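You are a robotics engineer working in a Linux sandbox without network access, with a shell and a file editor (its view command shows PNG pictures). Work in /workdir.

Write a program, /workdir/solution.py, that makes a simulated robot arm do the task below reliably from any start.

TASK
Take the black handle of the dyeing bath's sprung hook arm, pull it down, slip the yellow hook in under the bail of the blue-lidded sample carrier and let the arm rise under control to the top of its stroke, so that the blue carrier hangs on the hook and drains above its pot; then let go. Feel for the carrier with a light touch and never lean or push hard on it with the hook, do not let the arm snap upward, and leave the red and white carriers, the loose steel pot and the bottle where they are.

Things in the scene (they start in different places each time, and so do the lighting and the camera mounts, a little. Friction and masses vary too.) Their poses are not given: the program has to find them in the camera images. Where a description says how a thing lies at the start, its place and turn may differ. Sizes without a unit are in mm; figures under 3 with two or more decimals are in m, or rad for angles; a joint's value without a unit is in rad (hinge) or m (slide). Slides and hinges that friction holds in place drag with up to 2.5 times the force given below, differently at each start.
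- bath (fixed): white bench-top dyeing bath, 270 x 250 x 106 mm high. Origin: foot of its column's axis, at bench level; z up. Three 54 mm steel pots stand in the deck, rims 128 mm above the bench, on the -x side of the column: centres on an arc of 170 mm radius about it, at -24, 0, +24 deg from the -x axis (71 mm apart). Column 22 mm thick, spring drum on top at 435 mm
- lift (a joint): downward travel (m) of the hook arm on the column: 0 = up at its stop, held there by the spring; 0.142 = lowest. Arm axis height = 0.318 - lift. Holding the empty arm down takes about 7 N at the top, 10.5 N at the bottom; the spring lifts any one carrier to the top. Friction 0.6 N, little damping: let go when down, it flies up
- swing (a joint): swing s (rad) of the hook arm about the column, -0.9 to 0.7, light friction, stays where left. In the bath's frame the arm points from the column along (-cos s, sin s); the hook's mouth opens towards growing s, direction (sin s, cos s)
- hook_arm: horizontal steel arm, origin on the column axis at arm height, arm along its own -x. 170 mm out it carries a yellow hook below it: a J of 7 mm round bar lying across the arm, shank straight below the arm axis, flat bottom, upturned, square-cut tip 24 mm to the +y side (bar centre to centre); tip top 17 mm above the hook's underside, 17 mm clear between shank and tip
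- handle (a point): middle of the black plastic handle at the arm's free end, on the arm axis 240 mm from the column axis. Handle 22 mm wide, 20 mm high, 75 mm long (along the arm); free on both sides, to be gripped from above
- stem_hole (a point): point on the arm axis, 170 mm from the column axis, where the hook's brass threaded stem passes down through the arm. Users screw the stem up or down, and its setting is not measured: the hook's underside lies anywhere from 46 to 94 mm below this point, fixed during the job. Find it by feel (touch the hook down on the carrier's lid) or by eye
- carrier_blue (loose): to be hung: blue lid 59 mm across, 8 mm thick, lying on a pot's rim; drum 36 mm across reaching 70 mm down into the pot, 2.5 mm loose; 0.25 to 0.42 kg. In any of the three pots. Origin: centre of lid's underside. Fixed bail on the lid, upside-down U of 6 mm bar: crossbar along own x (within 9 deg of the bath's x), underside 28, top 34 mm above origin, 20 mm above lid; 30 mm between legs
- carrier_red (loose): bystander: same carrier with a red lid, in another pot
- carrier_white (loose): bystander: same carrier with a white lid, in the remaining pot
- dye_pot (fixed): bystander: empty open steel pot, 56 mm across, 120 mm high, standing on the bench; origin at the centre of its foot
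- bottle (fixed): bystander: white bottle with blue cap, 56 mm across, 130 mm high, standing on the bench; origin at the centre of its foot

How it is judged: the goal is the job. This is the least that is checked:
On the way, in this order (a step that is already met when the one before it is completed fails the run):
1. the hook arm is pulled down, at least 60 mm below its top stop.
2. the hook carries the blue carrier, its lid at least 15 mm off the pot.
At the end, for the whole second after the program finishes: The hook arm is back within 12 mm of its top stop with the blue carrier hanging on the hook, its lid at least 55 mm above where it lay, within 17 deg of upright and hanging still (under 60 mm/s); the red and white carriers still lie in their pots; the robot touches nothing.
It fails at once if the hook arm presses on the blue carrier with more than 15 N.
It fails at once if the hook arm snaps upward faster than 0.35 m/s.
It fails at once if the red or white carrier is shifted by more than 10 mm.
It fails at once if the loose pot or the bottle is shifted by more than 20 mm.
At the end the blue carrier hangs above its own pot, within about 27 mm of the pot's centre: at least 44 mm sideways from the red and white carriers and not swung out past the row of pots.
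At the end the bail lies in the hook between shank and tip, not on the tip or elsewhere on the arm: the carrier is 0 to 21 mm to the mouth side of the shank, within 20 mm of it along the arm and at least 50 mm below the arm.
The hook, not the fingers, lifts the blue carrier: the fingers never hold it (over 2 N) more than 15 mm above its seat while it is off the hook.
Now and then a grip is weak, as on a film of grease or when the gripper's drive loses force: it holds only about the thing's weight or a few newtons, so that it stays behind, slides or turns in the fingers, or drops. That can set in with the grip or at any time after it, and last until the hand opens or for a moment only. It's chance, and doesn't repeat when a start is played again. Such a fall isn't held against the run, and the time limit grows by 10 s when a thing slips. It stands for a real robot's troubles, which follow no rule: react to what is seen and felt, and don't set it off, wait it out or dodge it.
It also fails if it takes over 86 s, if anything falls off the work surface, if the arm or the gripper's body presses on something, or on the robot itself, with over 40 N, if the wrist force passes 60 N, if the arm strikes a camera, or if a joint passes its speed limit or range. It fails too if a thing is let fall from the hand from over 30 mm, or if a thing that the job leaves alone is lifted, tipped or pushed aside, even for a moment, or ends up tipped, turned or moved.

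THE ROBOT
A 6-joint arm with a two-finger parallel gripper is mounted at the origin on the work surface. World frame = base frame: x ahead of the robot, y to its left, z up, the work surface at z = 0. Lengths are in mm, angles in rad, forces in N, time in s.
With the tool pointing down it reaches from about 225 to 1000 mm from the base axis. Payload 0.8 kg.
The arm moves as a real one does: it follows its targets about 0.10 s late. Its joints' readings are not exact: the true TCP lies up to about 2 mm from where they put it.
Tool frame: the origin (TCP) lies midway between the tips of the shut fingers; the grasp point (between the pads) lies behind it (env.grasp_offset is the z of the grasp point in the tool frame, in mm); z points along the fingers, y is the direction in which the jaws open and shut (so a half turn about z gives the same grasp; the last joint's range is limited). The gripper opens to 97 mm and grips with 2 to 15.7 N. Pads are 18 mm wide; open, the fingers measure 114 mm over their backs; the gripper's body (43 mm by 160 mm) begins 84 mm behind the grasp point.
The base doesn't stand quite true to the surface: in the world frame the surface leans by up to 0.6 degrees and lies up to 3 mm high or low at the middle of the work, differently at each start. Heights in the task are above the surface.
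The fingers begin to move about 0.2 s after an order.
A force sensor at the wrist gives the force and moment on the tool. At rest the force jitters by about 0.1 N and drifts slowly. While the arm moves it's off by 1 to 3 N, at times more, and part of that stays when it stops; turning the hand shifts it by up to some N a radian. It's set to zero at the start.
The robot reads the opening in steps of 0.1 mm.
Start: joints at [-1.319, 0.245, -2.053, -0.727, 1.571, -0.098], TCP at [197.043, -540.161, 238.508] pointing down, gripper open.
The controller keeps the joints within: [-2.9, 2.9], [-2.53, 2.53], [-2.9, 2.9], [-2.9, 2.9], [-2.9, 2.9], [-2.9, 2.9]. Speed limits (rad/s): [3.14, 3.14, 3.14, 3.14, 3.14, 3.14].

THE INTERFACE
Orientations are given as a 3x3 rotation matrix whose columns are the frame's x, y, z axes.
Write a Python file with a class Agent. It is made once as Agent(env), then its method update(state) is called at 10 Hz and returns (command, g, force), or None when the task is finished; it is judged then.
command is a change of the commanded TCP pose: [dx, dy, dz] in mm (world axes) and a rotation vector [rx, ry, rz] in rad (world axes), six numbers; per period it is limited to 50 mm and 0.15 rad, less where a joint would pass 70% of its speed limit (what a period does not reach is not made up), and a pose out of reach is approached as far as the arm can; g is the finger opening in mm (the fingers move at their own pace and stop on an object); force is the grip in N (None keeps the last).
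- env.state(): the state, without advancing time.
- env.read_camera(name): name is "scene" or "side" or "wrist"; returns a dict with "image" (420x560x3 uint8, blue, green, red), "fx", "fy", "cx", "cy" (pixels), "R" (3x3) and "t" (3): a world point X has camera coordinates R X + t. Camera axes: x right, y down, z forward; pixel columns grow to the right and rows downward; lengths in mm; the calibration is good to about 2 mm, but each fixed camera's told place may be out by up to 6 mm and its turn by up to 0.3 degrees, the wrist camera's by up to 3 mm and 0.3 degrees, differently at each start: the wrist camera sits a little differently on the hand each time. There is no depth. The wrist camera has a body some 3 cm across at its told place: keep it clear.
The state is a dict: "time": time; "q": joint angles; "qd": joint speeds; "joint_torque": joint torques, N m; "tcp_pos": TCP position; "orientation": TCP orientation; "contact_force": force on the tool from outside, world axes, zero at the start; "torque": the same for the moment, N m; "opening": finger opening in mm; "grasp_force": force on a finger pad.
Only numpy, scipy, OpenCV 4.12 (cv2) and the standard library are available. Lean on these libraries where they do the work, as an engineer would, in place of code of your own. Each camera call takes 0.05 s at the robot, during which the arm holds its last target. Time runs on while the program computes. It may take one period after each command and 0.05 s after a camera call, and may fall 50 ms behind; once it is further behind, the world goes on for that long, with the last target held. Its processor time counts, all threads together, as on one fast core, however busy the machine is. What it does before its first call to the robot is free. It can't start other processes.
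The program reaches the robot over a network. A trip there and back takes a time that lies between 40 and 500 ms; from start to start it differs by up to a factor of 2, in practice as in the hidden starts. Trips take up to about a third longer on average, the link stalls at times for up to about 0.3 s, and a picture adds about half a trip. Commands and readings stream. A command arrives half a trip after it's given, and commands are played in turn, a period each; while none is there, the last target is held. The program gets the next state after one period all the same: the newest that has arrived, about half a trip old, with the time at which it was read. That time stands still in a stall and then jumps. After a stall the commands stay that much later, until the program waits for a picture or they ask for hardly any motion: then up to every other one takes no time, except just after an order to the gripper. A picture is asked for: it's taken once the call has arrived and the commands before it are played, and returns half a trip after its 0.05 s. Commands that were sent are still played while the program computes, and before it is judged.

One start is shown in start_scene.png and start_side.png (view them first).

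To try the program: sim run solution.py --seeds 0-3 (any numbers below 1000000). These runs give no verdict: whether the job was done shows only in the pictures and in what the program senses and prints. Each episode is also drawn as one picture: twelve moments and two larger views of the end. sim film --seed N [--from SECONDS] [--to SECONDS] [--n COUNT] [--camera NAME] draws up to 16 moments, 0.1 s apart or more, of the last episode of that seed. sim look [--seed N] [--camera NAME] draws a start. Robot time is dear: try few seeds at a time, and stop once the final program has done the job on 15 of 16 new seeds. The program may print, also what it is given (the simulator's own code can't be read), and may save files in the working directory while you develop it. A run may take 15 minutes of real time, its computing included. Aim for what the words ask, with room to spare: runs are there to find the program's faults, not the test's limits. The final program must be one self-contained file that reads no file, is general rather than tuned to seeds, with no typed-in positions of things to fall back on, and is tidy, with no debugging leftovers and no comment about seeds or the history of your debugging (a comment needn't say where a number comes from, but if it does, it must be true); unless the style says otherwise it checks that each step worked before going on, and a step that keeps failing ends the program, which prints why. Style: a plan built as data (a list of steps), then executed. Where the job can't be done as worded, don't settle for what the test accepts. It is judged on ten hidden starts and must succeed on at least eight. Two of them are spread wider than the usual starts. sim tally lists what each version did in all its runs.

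View /workdir/start_scene.png

View /workdir/start_side.png

```bash
cd /workdir; ls -la; sim --help; sim run --help; sim look --help; sim film --help; nproc; python3 -c "import cv2,scipy,sys;print(cv2.__version__,scipy.__version__,sys.version)"
```

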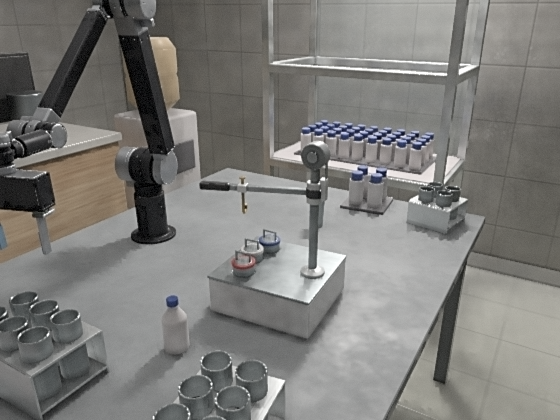

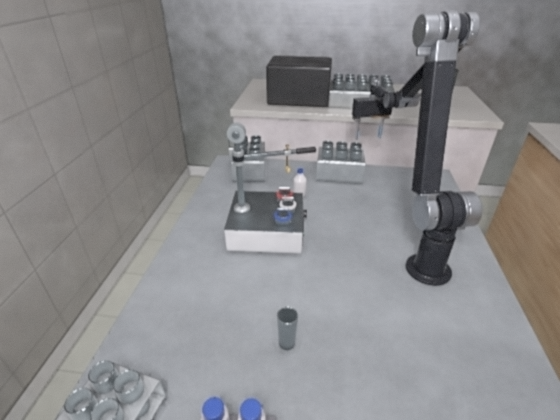

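```text
total 600
drwxr-xr-x  3 agent agent   4096 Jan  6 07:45 .
drwxr-xr-x 23 root  root    4096 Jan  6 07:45 ..
drwxr-xr-x  2 agent agent   4096 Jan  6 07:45 pics
-rw-r--r--  1 agent agent 329473 Jan  1  1970 start_scene.png
-rw-r--r--  1 agent agent 269130 Jan  1  1970 start_side.png
usage: sim [-h] {run,look,film,tally} ...

positional arguments:
  {run,look,film,tally}

options:
  -h, --help            show this help message and exit
usage: sim run [-h] [--seeds SEEDS] [--film] program

positional arguments:
  program

options:
  -h, --help     show this help message and exit
  --seeds SEEDS
  --film
usage: sim look [-h] [--seed SEED] [--camera CAMERA]

options:
  -h, --help       show this help message and exit
  --seed SEED
  --camera CAMERA
usage: sim film [-h] [--seed SEED] [--from START] [--to STOP] [--n N]
                [--camera CAMERA]

options:
  -h, --help       show this help message and exit
  --seed SEED
  --from START
  --to STOP
  --n N
  --camera CAMERA
4
4.12.0 1.16.1 3.13.15 (main, Aug  5 2026, 12:25:43) [GCC 15.3.0]
```

```bash
cd /workdir; for s in 1 2 3; do for c in scene side wrist; do sim look --seed $s --camera $c; done; done; ls pics; sim tally
```

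```text
picture: /workdir/pics/look_1.png
picture: /workdir/pics/look_2.png
picture: /workdir/pics/look_3.png
picture: /workdir/pics/look_4.png
picture: /workdir/pics/look_5.png
picture: /workdir/pics/look_6.png
picture: /workdir/pics/look_7.png
picture: /workdir/pics/look_8.png
picture: /workdir/pics/look_9.png
look_1.png
look_2.png
look_3.png
look_4.png
look_5.png
look_6.png
look_7.png
look_8.png
look_9.png
no runs yet
```

```bash
cd /workdir; python3 -c "
import cv2,numpy as np
im=[cv2.imread(f'pics/look_{i}.png') for i in range(1,10)]
print([i.shape for i in im])
cv2.imwrite('m.png',np.vstack([np.hstack(im[i*3:i*3+3]) for i in range(3)]))
a=cv2.imread('start_scene.png')[130:340,180:360];b=cv2.imread('start_side.png')[110:260,200:340]
cv2.imwrite('z.png',np.hstack([cv2.resize(a,None,fx=5,fy=5,interpolation=cv2.INTER_CUBIC),cv2.resize(b,None,fx=7,fy=7,interpolation=cv2.INTER_CUBIC)]))
"
```

View /workdir/m.png

View /workdir/z.png

```text
[(420, 560, 3), (420, 560, 3), (420, 560, 3), (420, 560, 3), (420, 560, 3), (420, 560, 3), (420, 560, 3), (420, 560, 3), (420, 560, 3)]
```

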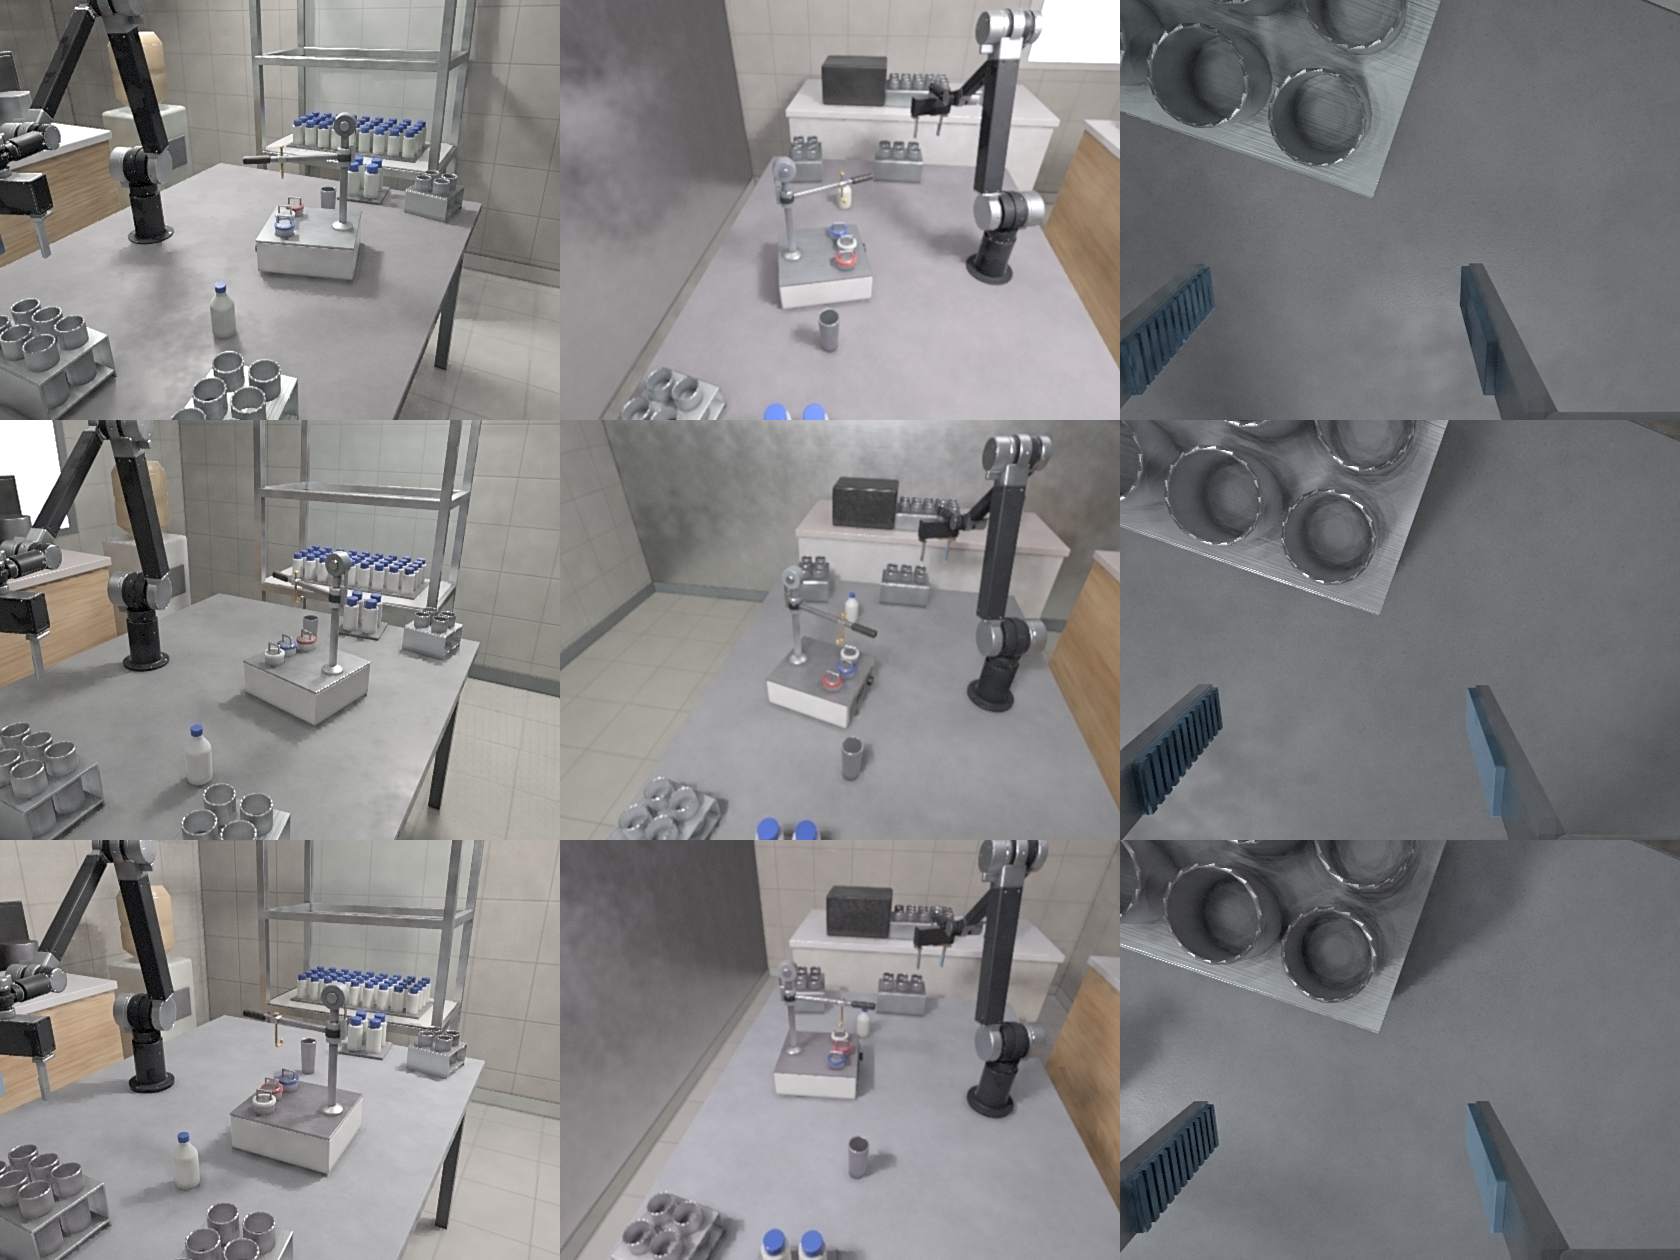

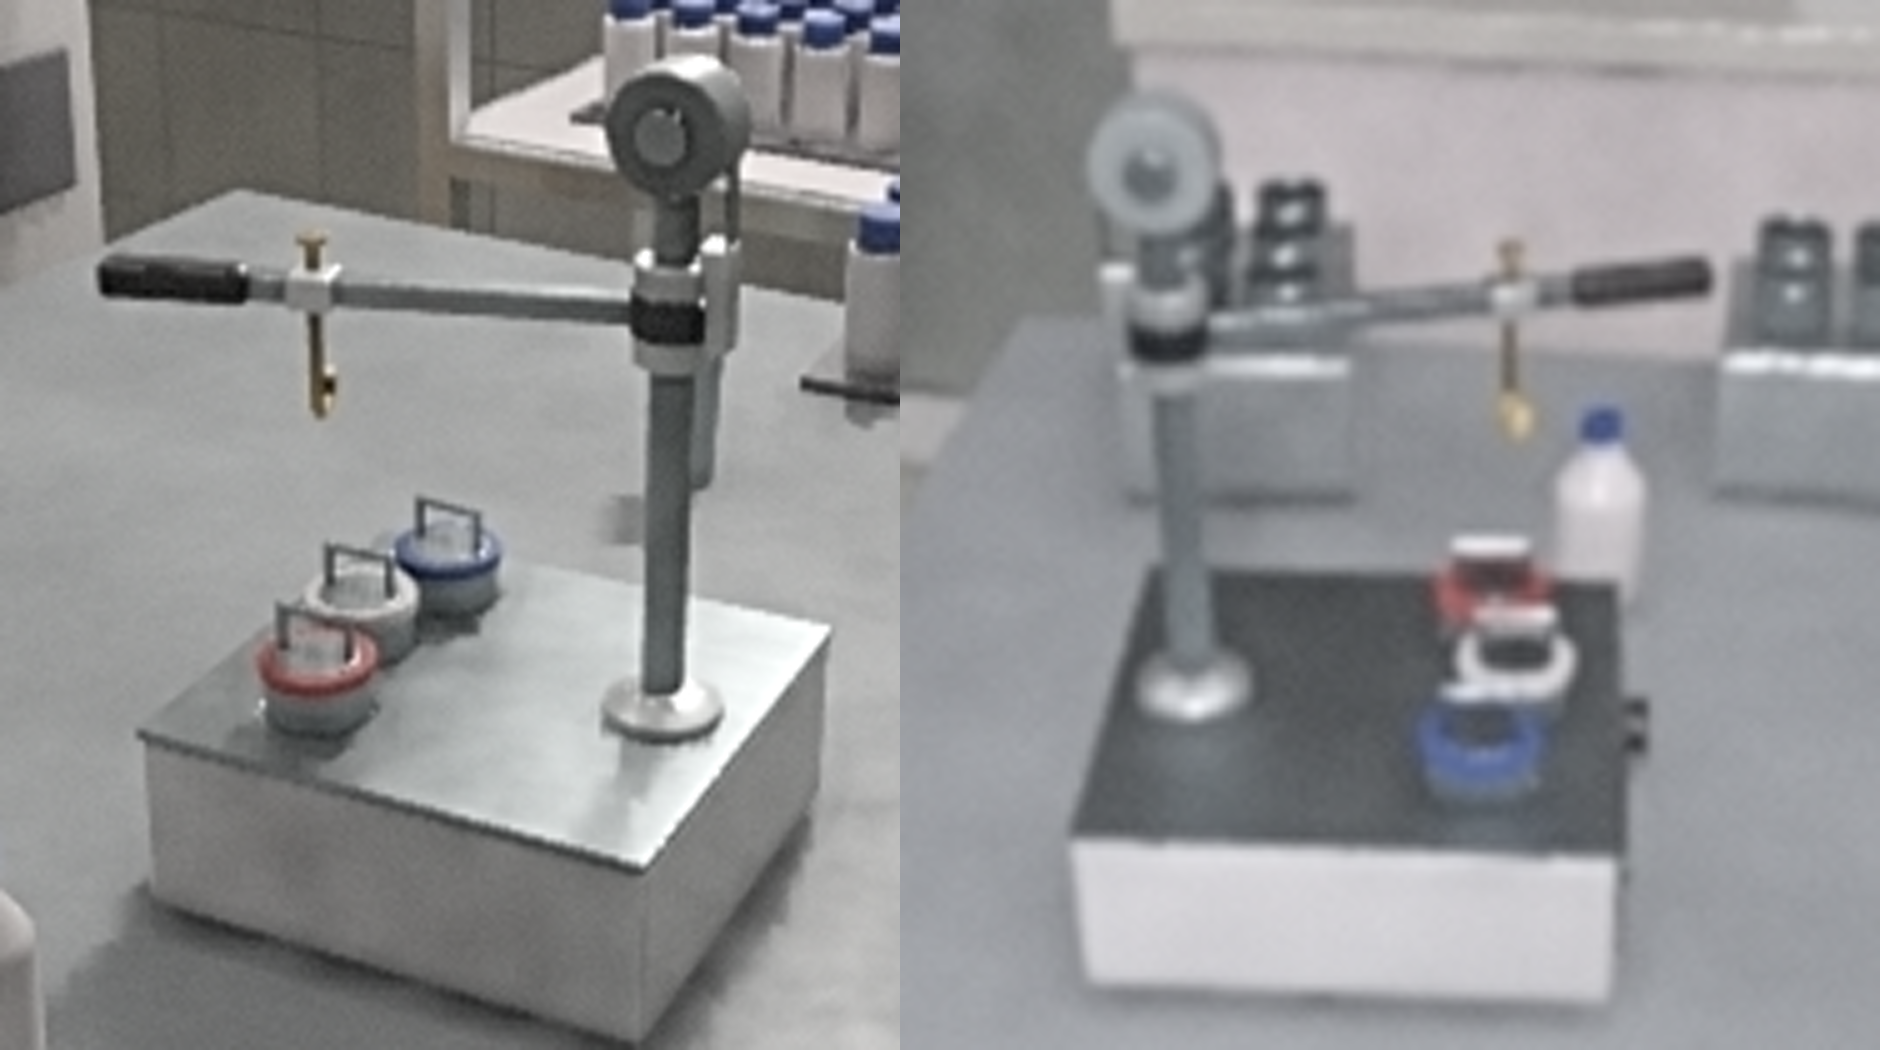

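```bash
cd /workdir; mkdir -p d; cat > p0.py <<'E'
import numpy as np, pickle, time, os
np.set_printoptions(precision=3,suppress=True)
class Agent:
    def __init__(s,env): s.env=env
    def update(s,st):
        print(st, s.env.grasp_offset)
        D={}
        for c in ['scene','side','wrist']:
            d=s.env.read_camera(c); D[c]=d
            print(c,d['fx'],d['fy'],d['cx'],d['cy'],-d['R'].T@d['t'],d['R'], s.env.state()['time'])
        O=np.array(st['orientation'])
        print(O.T@(-d['R'].T@d['t']-st['tcp_pos']), O.T@d['R'].T)
        pickle.dump(D,open(f'/workdir/d/s{len(os.listdir("/workdir/d"))}.pkl','wb'))
        return None
E
sim run p0.py --seeds 1-1; ls d
```

```text
seed 1: ran (2.02 s)
  peaks (forces smoothed over 0.04 s; joint_speed as a share of its limit): {'wrist_N': 0.02, 'joint_speed': 0.0}
  printed:
    {'time': 0.0, 'q': array([-1.319,  0.246, -2.053, -0.726,  1.571, -0.098]), 'qd': array([-0.001,  0.   , -0.001,  0.   ,  0.001,  0.001]), 'joint_torque': array([  0.116, -18.51 ,   7.987,  -1.498,   0.012,   0.006]), 'tcp_pos': array([ 196.911, -539.664,  237.722]), 'orientation': array([[ 0.343, -0.939, -0.001],
           [-0.939, -0.343,  0.002],
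           [-0.002, -0.   , -1.   ]]), 'contact_force': array([0., 0., 0.]), 'torque': array([0.005, 0.003, 0.002]), 'grasp_force': 0.0, 'opening': 96.512} -11.5
    scene 476.0713190446349 476.0713190446349 288.47010422611305 212.6616695208876 [ 1103.373 -1045.759   691.421] [[ 0.883  0.47  -0.026]
     [ 0.166 -0.362 -0.917]
     [-0.44   0.805 -0.398]] 0.175
    side 359.6801396706158 359.6801396706158 278.64311295333306 208.88166704301221 [403.569 932.217 857.66 ] [[-0.993 -0.116  0.006]
     [-0.072  0.567 -0.821]
     [ 0.092 -0.815 -0.571]] 0.425
    wrist 427.0477886627256 427.0477886627256 281.2312823298404 204.63828649231655 [ 200.57  -617.872  390.166] [[-0.94  -0.341 -0.001]
     [-0.328  0.903  0.276]
     [-0.094  0.26  -0.961]] 0.6583
    [  74.411   23.334 -152.603] [[-0.001 -0.962 -0.274]
     [ 1.    -0.001 -0.001]
     [ 0.    -0.274  0.962]]
1 run
s0.pkl
```

```bash
cd /workdir; cat > p1.py <<'E'
import numpy as np, pickle, time, os, cv2
from scipy.spatial.transform import Rotation as Rot
np.set_printoptions(precision=2,suppress=True,linewidth=200)
def blobs(d,kind):
    im=d['image'].astype(float);b,g,r=im[...,0],im[...,1],im[...,2]
    m=(r-np.maximum(g,b)>0.25*r+5)&(abs(g-b)<0.2*r) if kind=='r' else (b-np.maximum(g,r)>0.2*b+5)
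    m=cv2.morphologyEx(m.astype(np.uint8),cv2.MORPH_CLOSE,np.ones((5,5)))
    n,l,s,c=cv2.connectedComponentsWithStats(m);out=[]
    for i in range(1,n):
        if s[i,4]<12: continue
        u=s[i,0]+s[i,2]/2-.5;v=s[i,1]+s[i,3]/2-.5
        C=-d['R'].T@d['t'];w=d['R'].T@[(u-d['cx'])/d['fx'],(v-d['cy'])/d['fy'],1]
        if w[2]<-.05: out.append(C+w*(132-C[2])/w[2])
    return out
class Agent:
    def __init__(s,env): s.env=env;s.g=None
    def update(s,st):
        s.st=st
        if s.g is None: s.g=s.run()
        return next(s.g,None)
    def move(s,p,O):
        rv=Rot.from_matrix(O@s.O.T).as_rotvec();dp=p-s.p
        n=int(max(np.linalg.norm(dp)/35,np.linalg.norm(rv)/.12)*1.5)+2
        u=np.linspace(0,1,n+1);u=u*u*(3-2*u)
        for k in np.diff(u): yield np.r_[dp*k,rv*k],97,None
        s.p=p;s.O=O
    def run(s):
        D={c:s.env.read_camera(c) for c in['scene','side','wrist']}
        s.p=np.array(s.st['tcp_pos']);s.O=np.array(s.st['orientation']);w=D['wrist']
        cp=s.O.T@(-w['R'].T@w['t']-s.p);cR=s.O.T@w['R'].T
        L={}
        for k in 'rb':
            L[k]=[(a+b)/2 for a in blobs(D['scene'],k) for b in blobs(D['side'],k) if np.linalg.norm(a-b)<35]
        print(L)
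        r=L['r'][0];b=min(L['b'],key=lambda x:np.linalg.norm(x-r));M=(r+b)/2
        e=np.r_[M[:2]/np.linalg.norm(M[:2]),0];t=np.cross([0,0,1],e);Z=np.array([0,0,1.]);M[2]=0
        yield from s.move(s.p+[0,0,150],s.O)
        for i,(c,tg) in enumerate([(M-60*e+680*Z,M+40*e+200*Z),(M-90*e-150*t+580*Z,M+220*Z),(M-90*e+150*t+580*Z,M+220*Z),(M-200*e+560*Z,M+240*Z)]):
            z=(tg-c)/np.linalg.norm(tg-c);x=np.cross(z,e);x/=np.linalg.norm(x);Rc=np.c_[x,np.cross(z,x),z]
            O=Rc@cR.T
            yield from s.move(c-O@cp,O)
            for k in range(8): yield np.zeros(6),97,None
            D[i]=s.env.read_camera('wrist');st=s.env.state();D[i]['st']=st
            print(st['time'],st['q'],s.p,st['tcp_pos']-s.p,Rot.from_matrix(st['orientation']@s.O.T).as_rotvec()*57,st['contact_force'])
        pickle.dump(D,open(f'/workdir/d/s{len(os.listdir("/workdir/d"))}.pkl','wb'))
E
sim run p1.py --seeds 1-3; python3 -c "
import cv2,numpy as np,pickle
D=[pickle.load(open(f'd/s{i}.pkl','rb')) for i in (1,2,3)]
cv2.imwrite('m.png',np.vstack([np.hstack([d[i]['image'] for i in range(4)]) for d in D]))"
```

View /workdir/m.png

```text
seed 1: stopped at 0.72 s: the program stopped with an error, or used up its computing time (0.72 s)
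  peaks (forces smoothed over 0.04 s; joint_speed as a share of its limit): {'wrist_N': 0.02, 'joint_speed': 0.0}
  printed:
    Traceback (most recent call last):
      File "/workdir/p1.py", line 20, in update
        return next(s.g,None)
      File "/workdir/p1.py", line 35, in run
        r=L['r'][0];b=min(L['b'],key=lambda x:np.linalg.norm(x-r));M=(r+b)/2
          ~~~~~~^^^
    IndexError: list index out of range
    {'r': [], 'b': [array([492.4, 600.5, 132. ]), array([565.53, 606.32, 132.  ])]}
seed 2: stopped at 0.62 s: the program stopped with an error, or used up its computing time (0.62 s)
  peaks (forces smoothed over 0.04 s; joint_speed as a share of its limit): {'wrist_N': 0.02, 'joint_speed': 0.0}
  printed:
    Traceback (most recent call last):
      File "/workdir/p1.py", line 20, in update
        return next(s.g,None)
      File "/workdir/p1.py", line 35, in run
        r=L['r'][0];b=min(L['b'],key=lambda x:np.linalg.norm(x-r));M=(r+b)/2
          ~~~~~~^^^
    IndexError: list index out of range
    {'r': [], 'b': []}
seed 3: ran (13.07 s)
  peaks (forces smoothed over 0.04 s; joint_speed as a share of its limit): {'wrist_N': 1.17, 'joint_speed': 0.46}
  printed:
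    {'r': [array([529.29, -68.81, 132.  ])], 'b': [array([489.53, 601.41, 132.  ]), array([563.35, 608.67, 132.  ])]}
    6.0917 [ 0.4  -0.23 -2.03 -0.72  1.61 -0.07] [449.92 261.37 510.27] [ 0.03 -0.59  0.99] [ 0.05 -0.13 -0.01] [-2.44 -0.41 -0.63]
    7.8333 [ 0.01 -0.21 -2.21 -0.76  2.12 -0.27] [466.66 172.44 432.38] [ 0.31 -0.52  0.55] [ 0.04 -0.07 -0.05] [-2.49 -0.39 -0.18]
    9.9167 [ 0.77 -0.13 -2.23 -0.96  1.09  0.08] [388.11 322.7  414.54] [ 0.07 -0.53  0.73] [ 0.04 -0.1   0.04] [-2.43 -0.64 -1.18]
    11.7333 [ 0.36 -0.23 -2.58 -1.62  1.66 -0.08] [377.61 223.56 402.48] [ 0.17 -0.51  0.84] [ 0.05 -0.11 -0.02] [-2.52 -0.11 -1.17]
seed 3 drawn, picture: /workdir/pics/film_4_3.png
3 run
Traceback (most recent call last):
  File "<string>", line 3, in <module>
    D=[pickle.load(open(f'd/s{i}.pkl','rb')) for i in (1,2,3)]
                   ~~~~^^^^^^^^^^^^^^^^^^^^
FileNotFoundError: [Errno 2] No such file or directory: 'd/s2.pkl'
```

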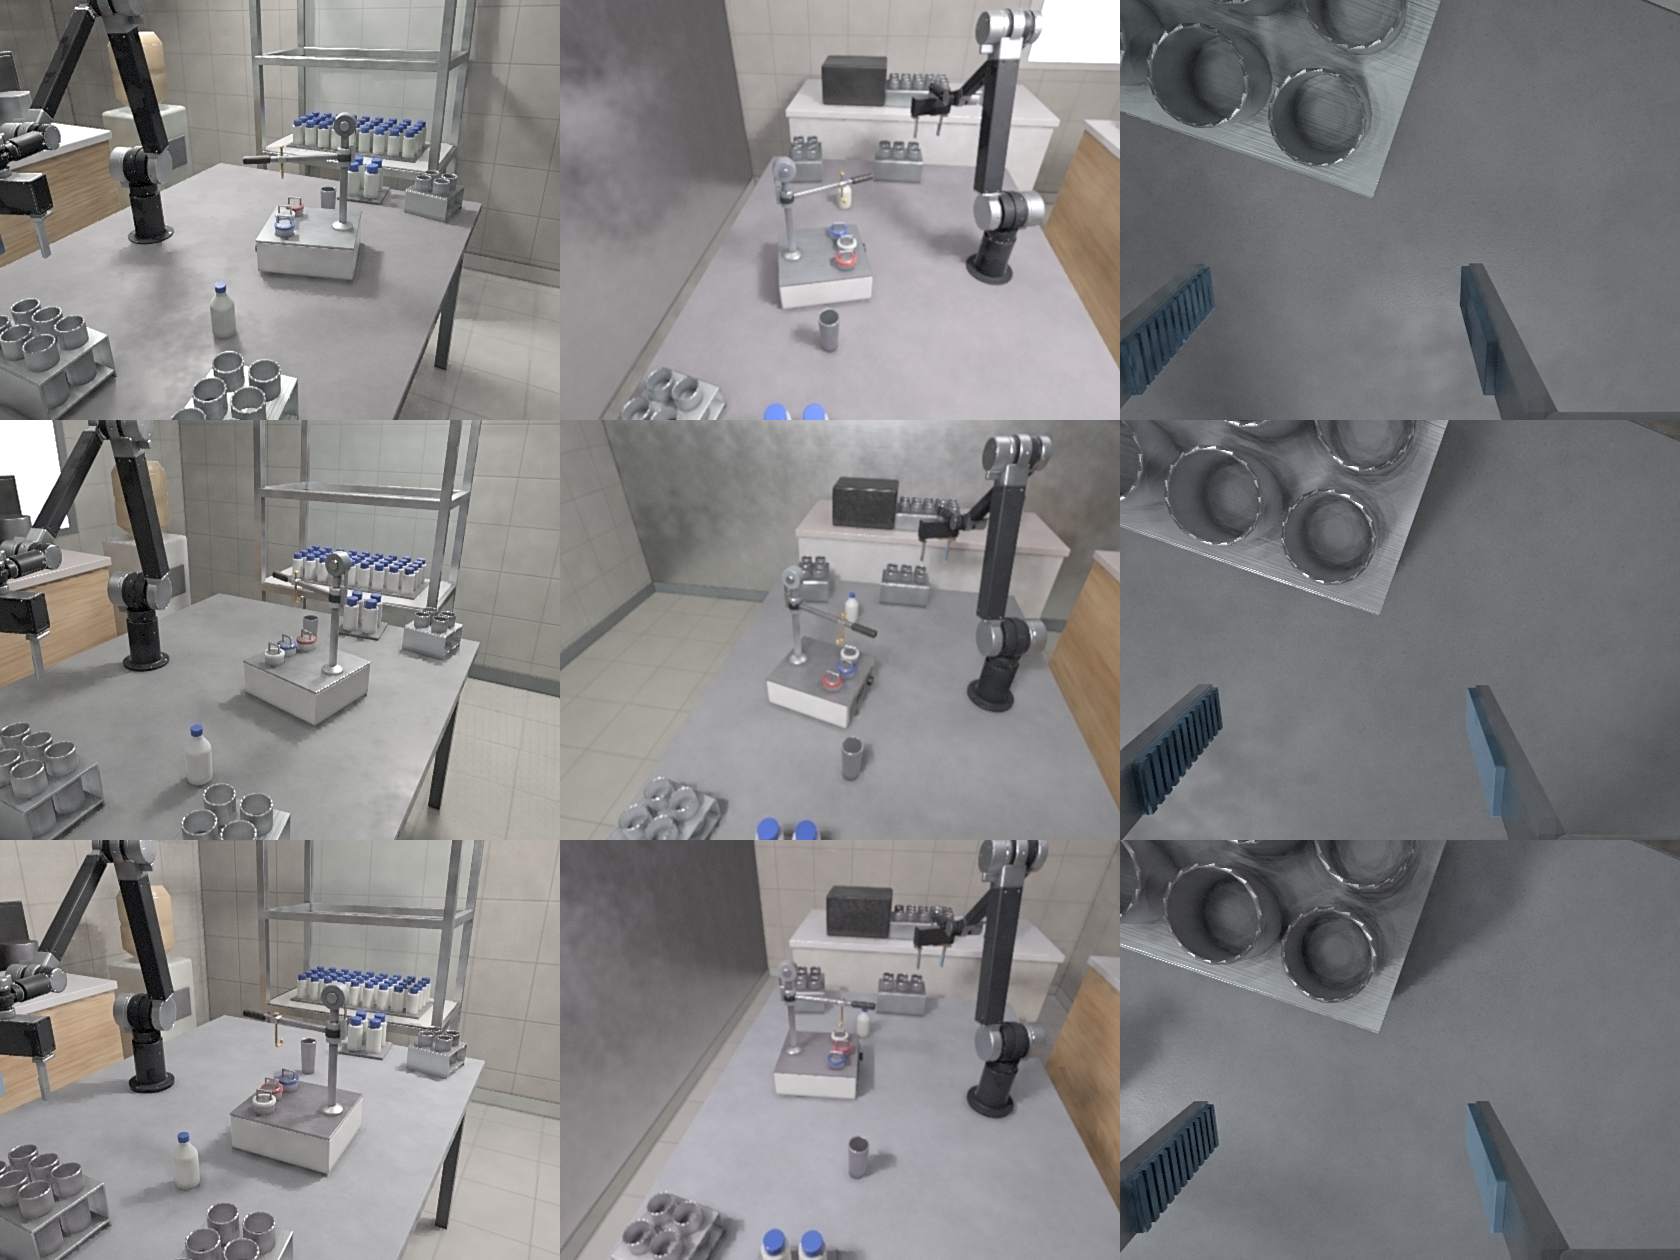

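```bash
cd /workdir; sed -i 's/^\( *\)print(.*/\1pass/' p0.py; sim run p0.py --seeds 4-13 | grep -c ran; python3 -c "
import cv2,numpy as np,pickle
D=[pickle.load(open(f'd/s{i}.pkl','rb')) for i in range(12)]
def top(d):
    X,Y=np.meshgrid(np.arange(250,850,2.),np.arange(300,-300,-2.))
    P=np.stack([X,Y,X*0+133],-1)@d['R'].T+d['t']
    return cv2.remap(d['image'],(P[...,0]/P[...,2]*d['fx']+d['cx']).astype('f'),(P[...,1]/P[...,2]*d['fy']+d['cy']).astype('f'),cv2.INTER_CUBIC)
T=[np.hstack([top(d['scene']),top(d['side'])]) for d in D]
cv2.imwrite('m.png',np.vstack([np.hstack(T[i*3:i*3+3]) for i in range(4)]))
cv2.imwrite('z.png',np.hstack([D[1][i]['image'] for i in range(4)]))"
```

View /workdir/m.png

View /workdir/z.png

```text
10
```

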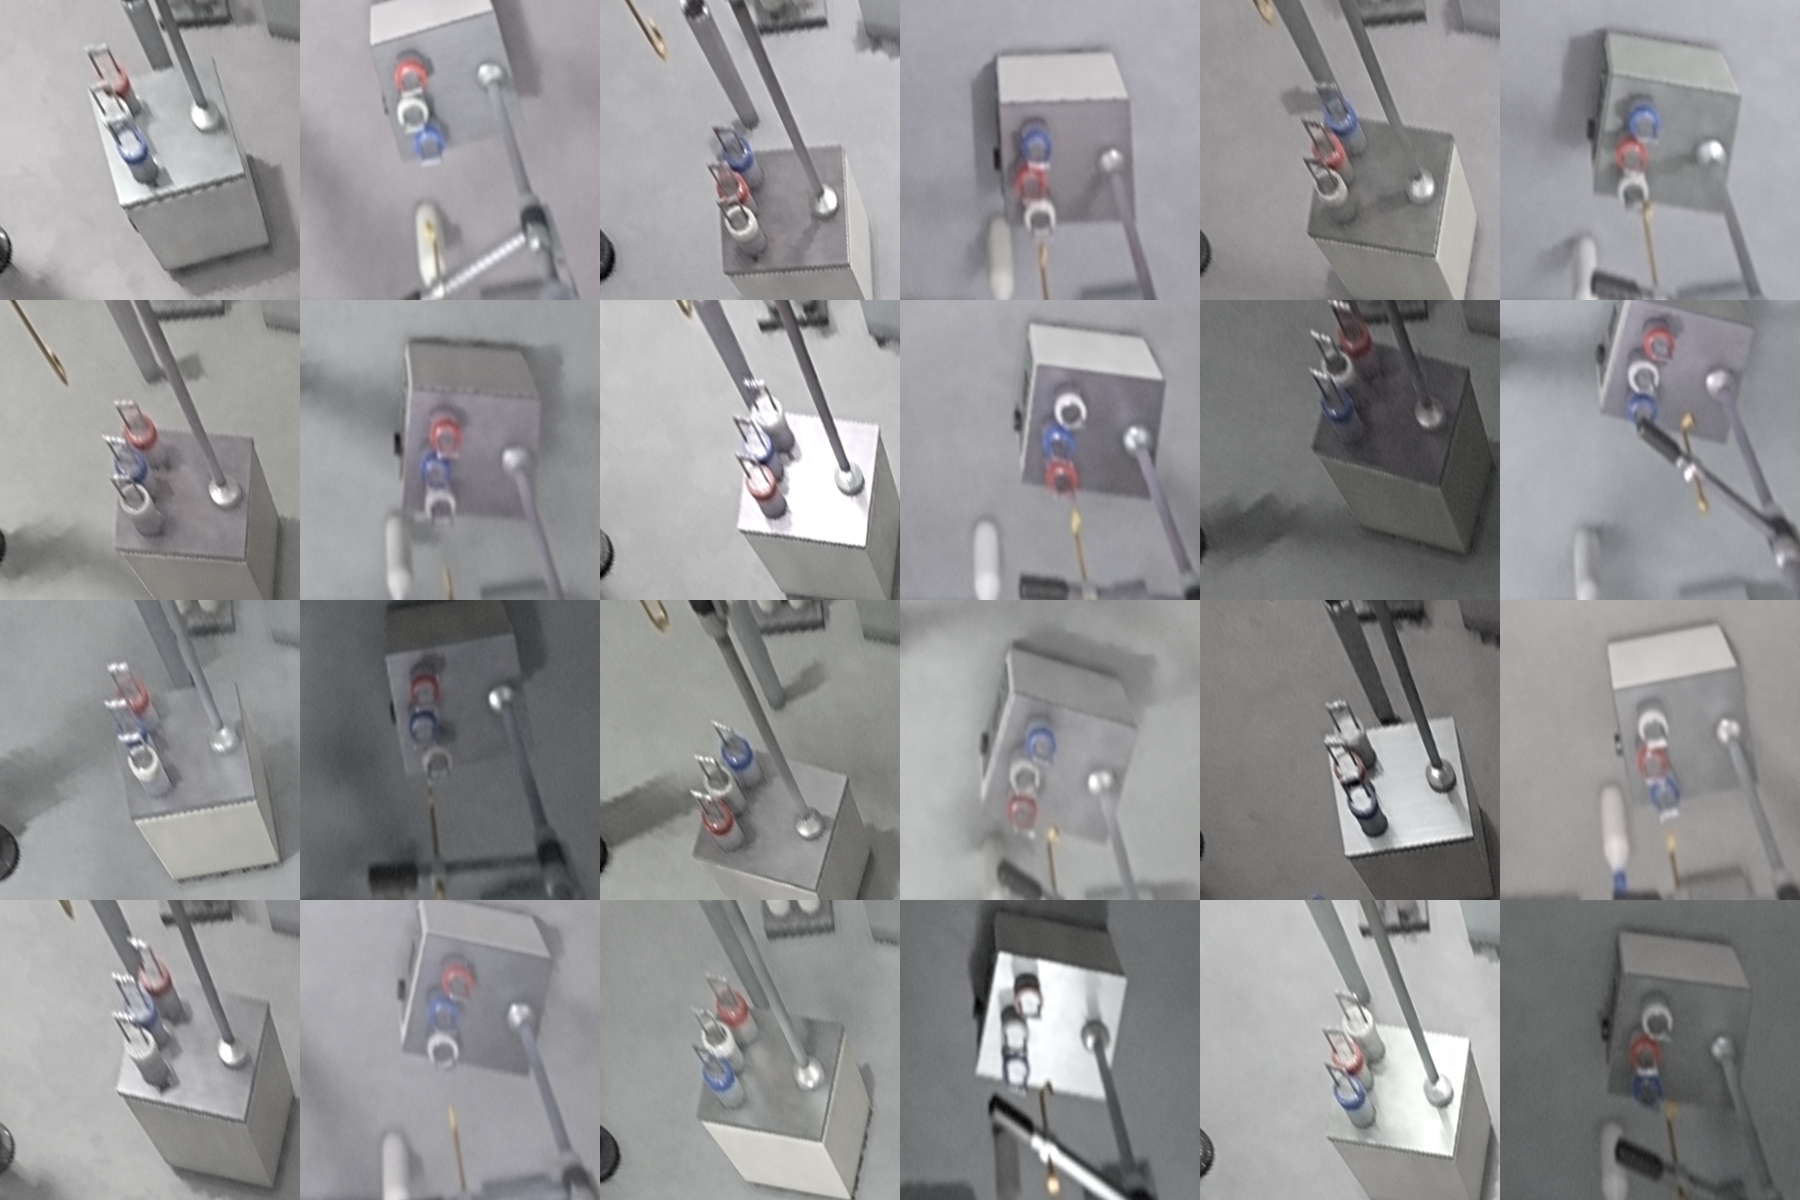

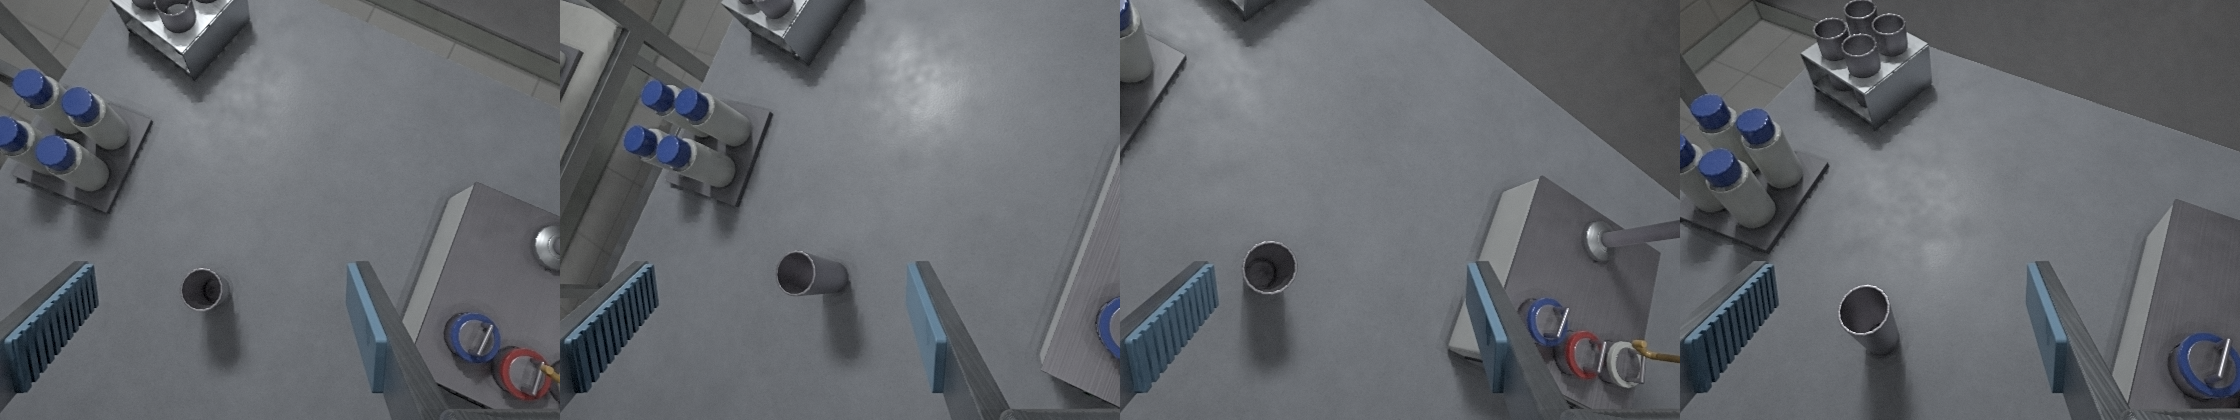

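```bash
cd /workdir; cat > v.py <<'E'
import numpy as np, cv2
def project(d,P):
    P=np.asarray(P)@d['R'].T+d['t']
    z=np.maximum(P[...,2],1.)
    return np.stack([P[...,0]/z*d['fx']+d['cx'],P[...,1]/z*d['fy']+d['cy']],-1)
def chroma(d):
    im=d['image'].astype('f');m=np.median(im[::6,::6].reshape(-1,3),0);im*=m.mean()/m
    b,g,r=cv2.split(im);s=(b+g+r)/3+20
    return dict(red=np.clip((r-g-np.maximum(g-b,0))/s,0,.5),blue=np.clip((b-np.maximum(r,g))/s,0,.5),yellow=np.clip((np.minimum(r,g+.0)-b)/s,0,.5))
def coarse(V):
    st=4.
    X,Y=np.meshgrid(np.arange(200,1000,st),np.arange(-600,600,st));P=np.stack([X,Y,X*0+133],-1)
    def ring(r0,r1):
        a=np.arange(-int(r1/st)-1,int(r1/st)+2)*st;r=np.hypot(*np.meshgrid(a,a));return ((r>=r0)&(r<=r1)).astype(np.uint8)
    k=ring(16,32).astype('f');k/=k.sum();o=ring(40,52).astype('f');o/=o.sum()
    S={'red':1,'blue':1}
    for d in V:
        c=chroma(d);uv=project(d,P).astype('f')
        for n in S:
            t=cv2.remap(c[n],uv,None,cv2.INTER_LINEAR)
            S[n]=S[n]*np.sqrt(np.maximum(cv2.filter2D(t,-1,k)-cv2.filter2D(t,-1,o),0)+.005)
    nb=ring(60,82)|ring(127,150)
    T=S['red']*cv2.dilate(S['blue'],nb);i=np.unravel_index(T.argmax(),T.shape);r=P[i]
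    D=np.hypot(X-r[0],Y-r[1]);j=np.unravel_index((S['blue']*(D>58)*(D<152)).argmax(),T.shape)
    return r,P[j],S['red'][i],S['blue'][j],T[D>60].max()/T[i]
E
python3 -c "
from v import *;import pickle,time
for i in range(12):
    d=pickle.load(open(f'd/s{i}.pkl','rb'));t=time.time();print(coarse([d['scene'],d['side']]),time.time()-t)"
```

```text
Traceback (most recent call last):
  File "<string>", line 4, in <module>
    d=pickle.load(open(f'd/s{i}.pkl','rb'));t=time.time();print(coarse([d['scene'],d['side']]),time.time()-t)
                                                                ~~~~~~^^^^^^^^^^^^^^^^^^^^^^^^
  File "/workdir/v.py", line 22, in coarse
    nb=ring(60,82)|ring(127,150)
       ~~~~~~~~~~~^~~~~~~~~~~~~~
ValueError: operands could not be broadcast together with shapes (43,43) (77,77)
```

```bash
cd /workdir; sed -i 's/ring(60,82)|ring(127,150)/ring(60,150)/' v.py
python3 -c "
from v import *;import pickle,time
for i in range(12):
    d=pickle.load(open(f'd/s{i}.pkl','rb'));t=time.time();print(coarse([d['scene'],d['side']]),time.time()-t)"
```

```text
(array([476., 144., 133.]), array([512.,   8., 133.]), np.float32(0.14075151), np.float32(0.113383465), np.float32(0.07016222)) 0.17292070388793945
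(array([512., -68., 133.]), array([524.,   0., 133.]), np.float32(0.16466732), np.float32(0.11930793), np.float32(0.07887474)) 0.15668034553527832
(array([512.,  -8., 133.]), array([536.,  60., 133.]), np.float32(0.20467368), np.float32(0.17288876), np.float32(0.037722707)) 0.15482091903686523
(array([536.,  32., 133.]), array([516., -36., 133.]), np.float32(0.19275565), np.float32(0.12715864), np.float32(0.059412133)) 0.1544818878173828
(array([576., -64., 133.]), array([568.,   8., 133.]), np.float32(0.13682134), np.float32(0.112701125), np.float32(0.07881051)) 0.15701031684875488
(array([564., 216., 133.]), array([528.,  84., 133.]), np.float32(0.20098154), np.float32(0.13012084), np.float32(0.06546942)) 0.15579748153686523
(array([508., 116., 133.]), array([504.,  44., 133.]), np.float32(0.093659095), np.float32(0.06398541), np.float32(0.14179637)) 0.15781450271606445
(array([ 488., -132.,  133.]), array([528.,   4., 133.]), np.float32(0.115508266), np.float32(0.09213638), np.float32(0.077066995)) 0.15816974639892578
(array([552., -28., 133.]), array([ 576., -100.,  133.]), np.float32(0.072556585), np.float32(0.062490337), np.float32(0.10533642)) 0.15720534324645996
(array([564., 140., 133.]), array([536.,  76., 133.]), np.float32(0.12646773), np.float32(0.09631281), np.float32(0.058086686)) 0.17722105979919434
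(array([508.,  96., 133.]), array([484., -44., 133.]), np.float32(0.06611057), np.float32(0.07173759), np.float32(0.23492877)) 0.20301580429077148
(array([544., -12., 133.]), array([548., -84., 133.]), np.float32(0.14670031), np.float32(0.11934611), np.float32(0.04887695)) 0.16776776313781738
```

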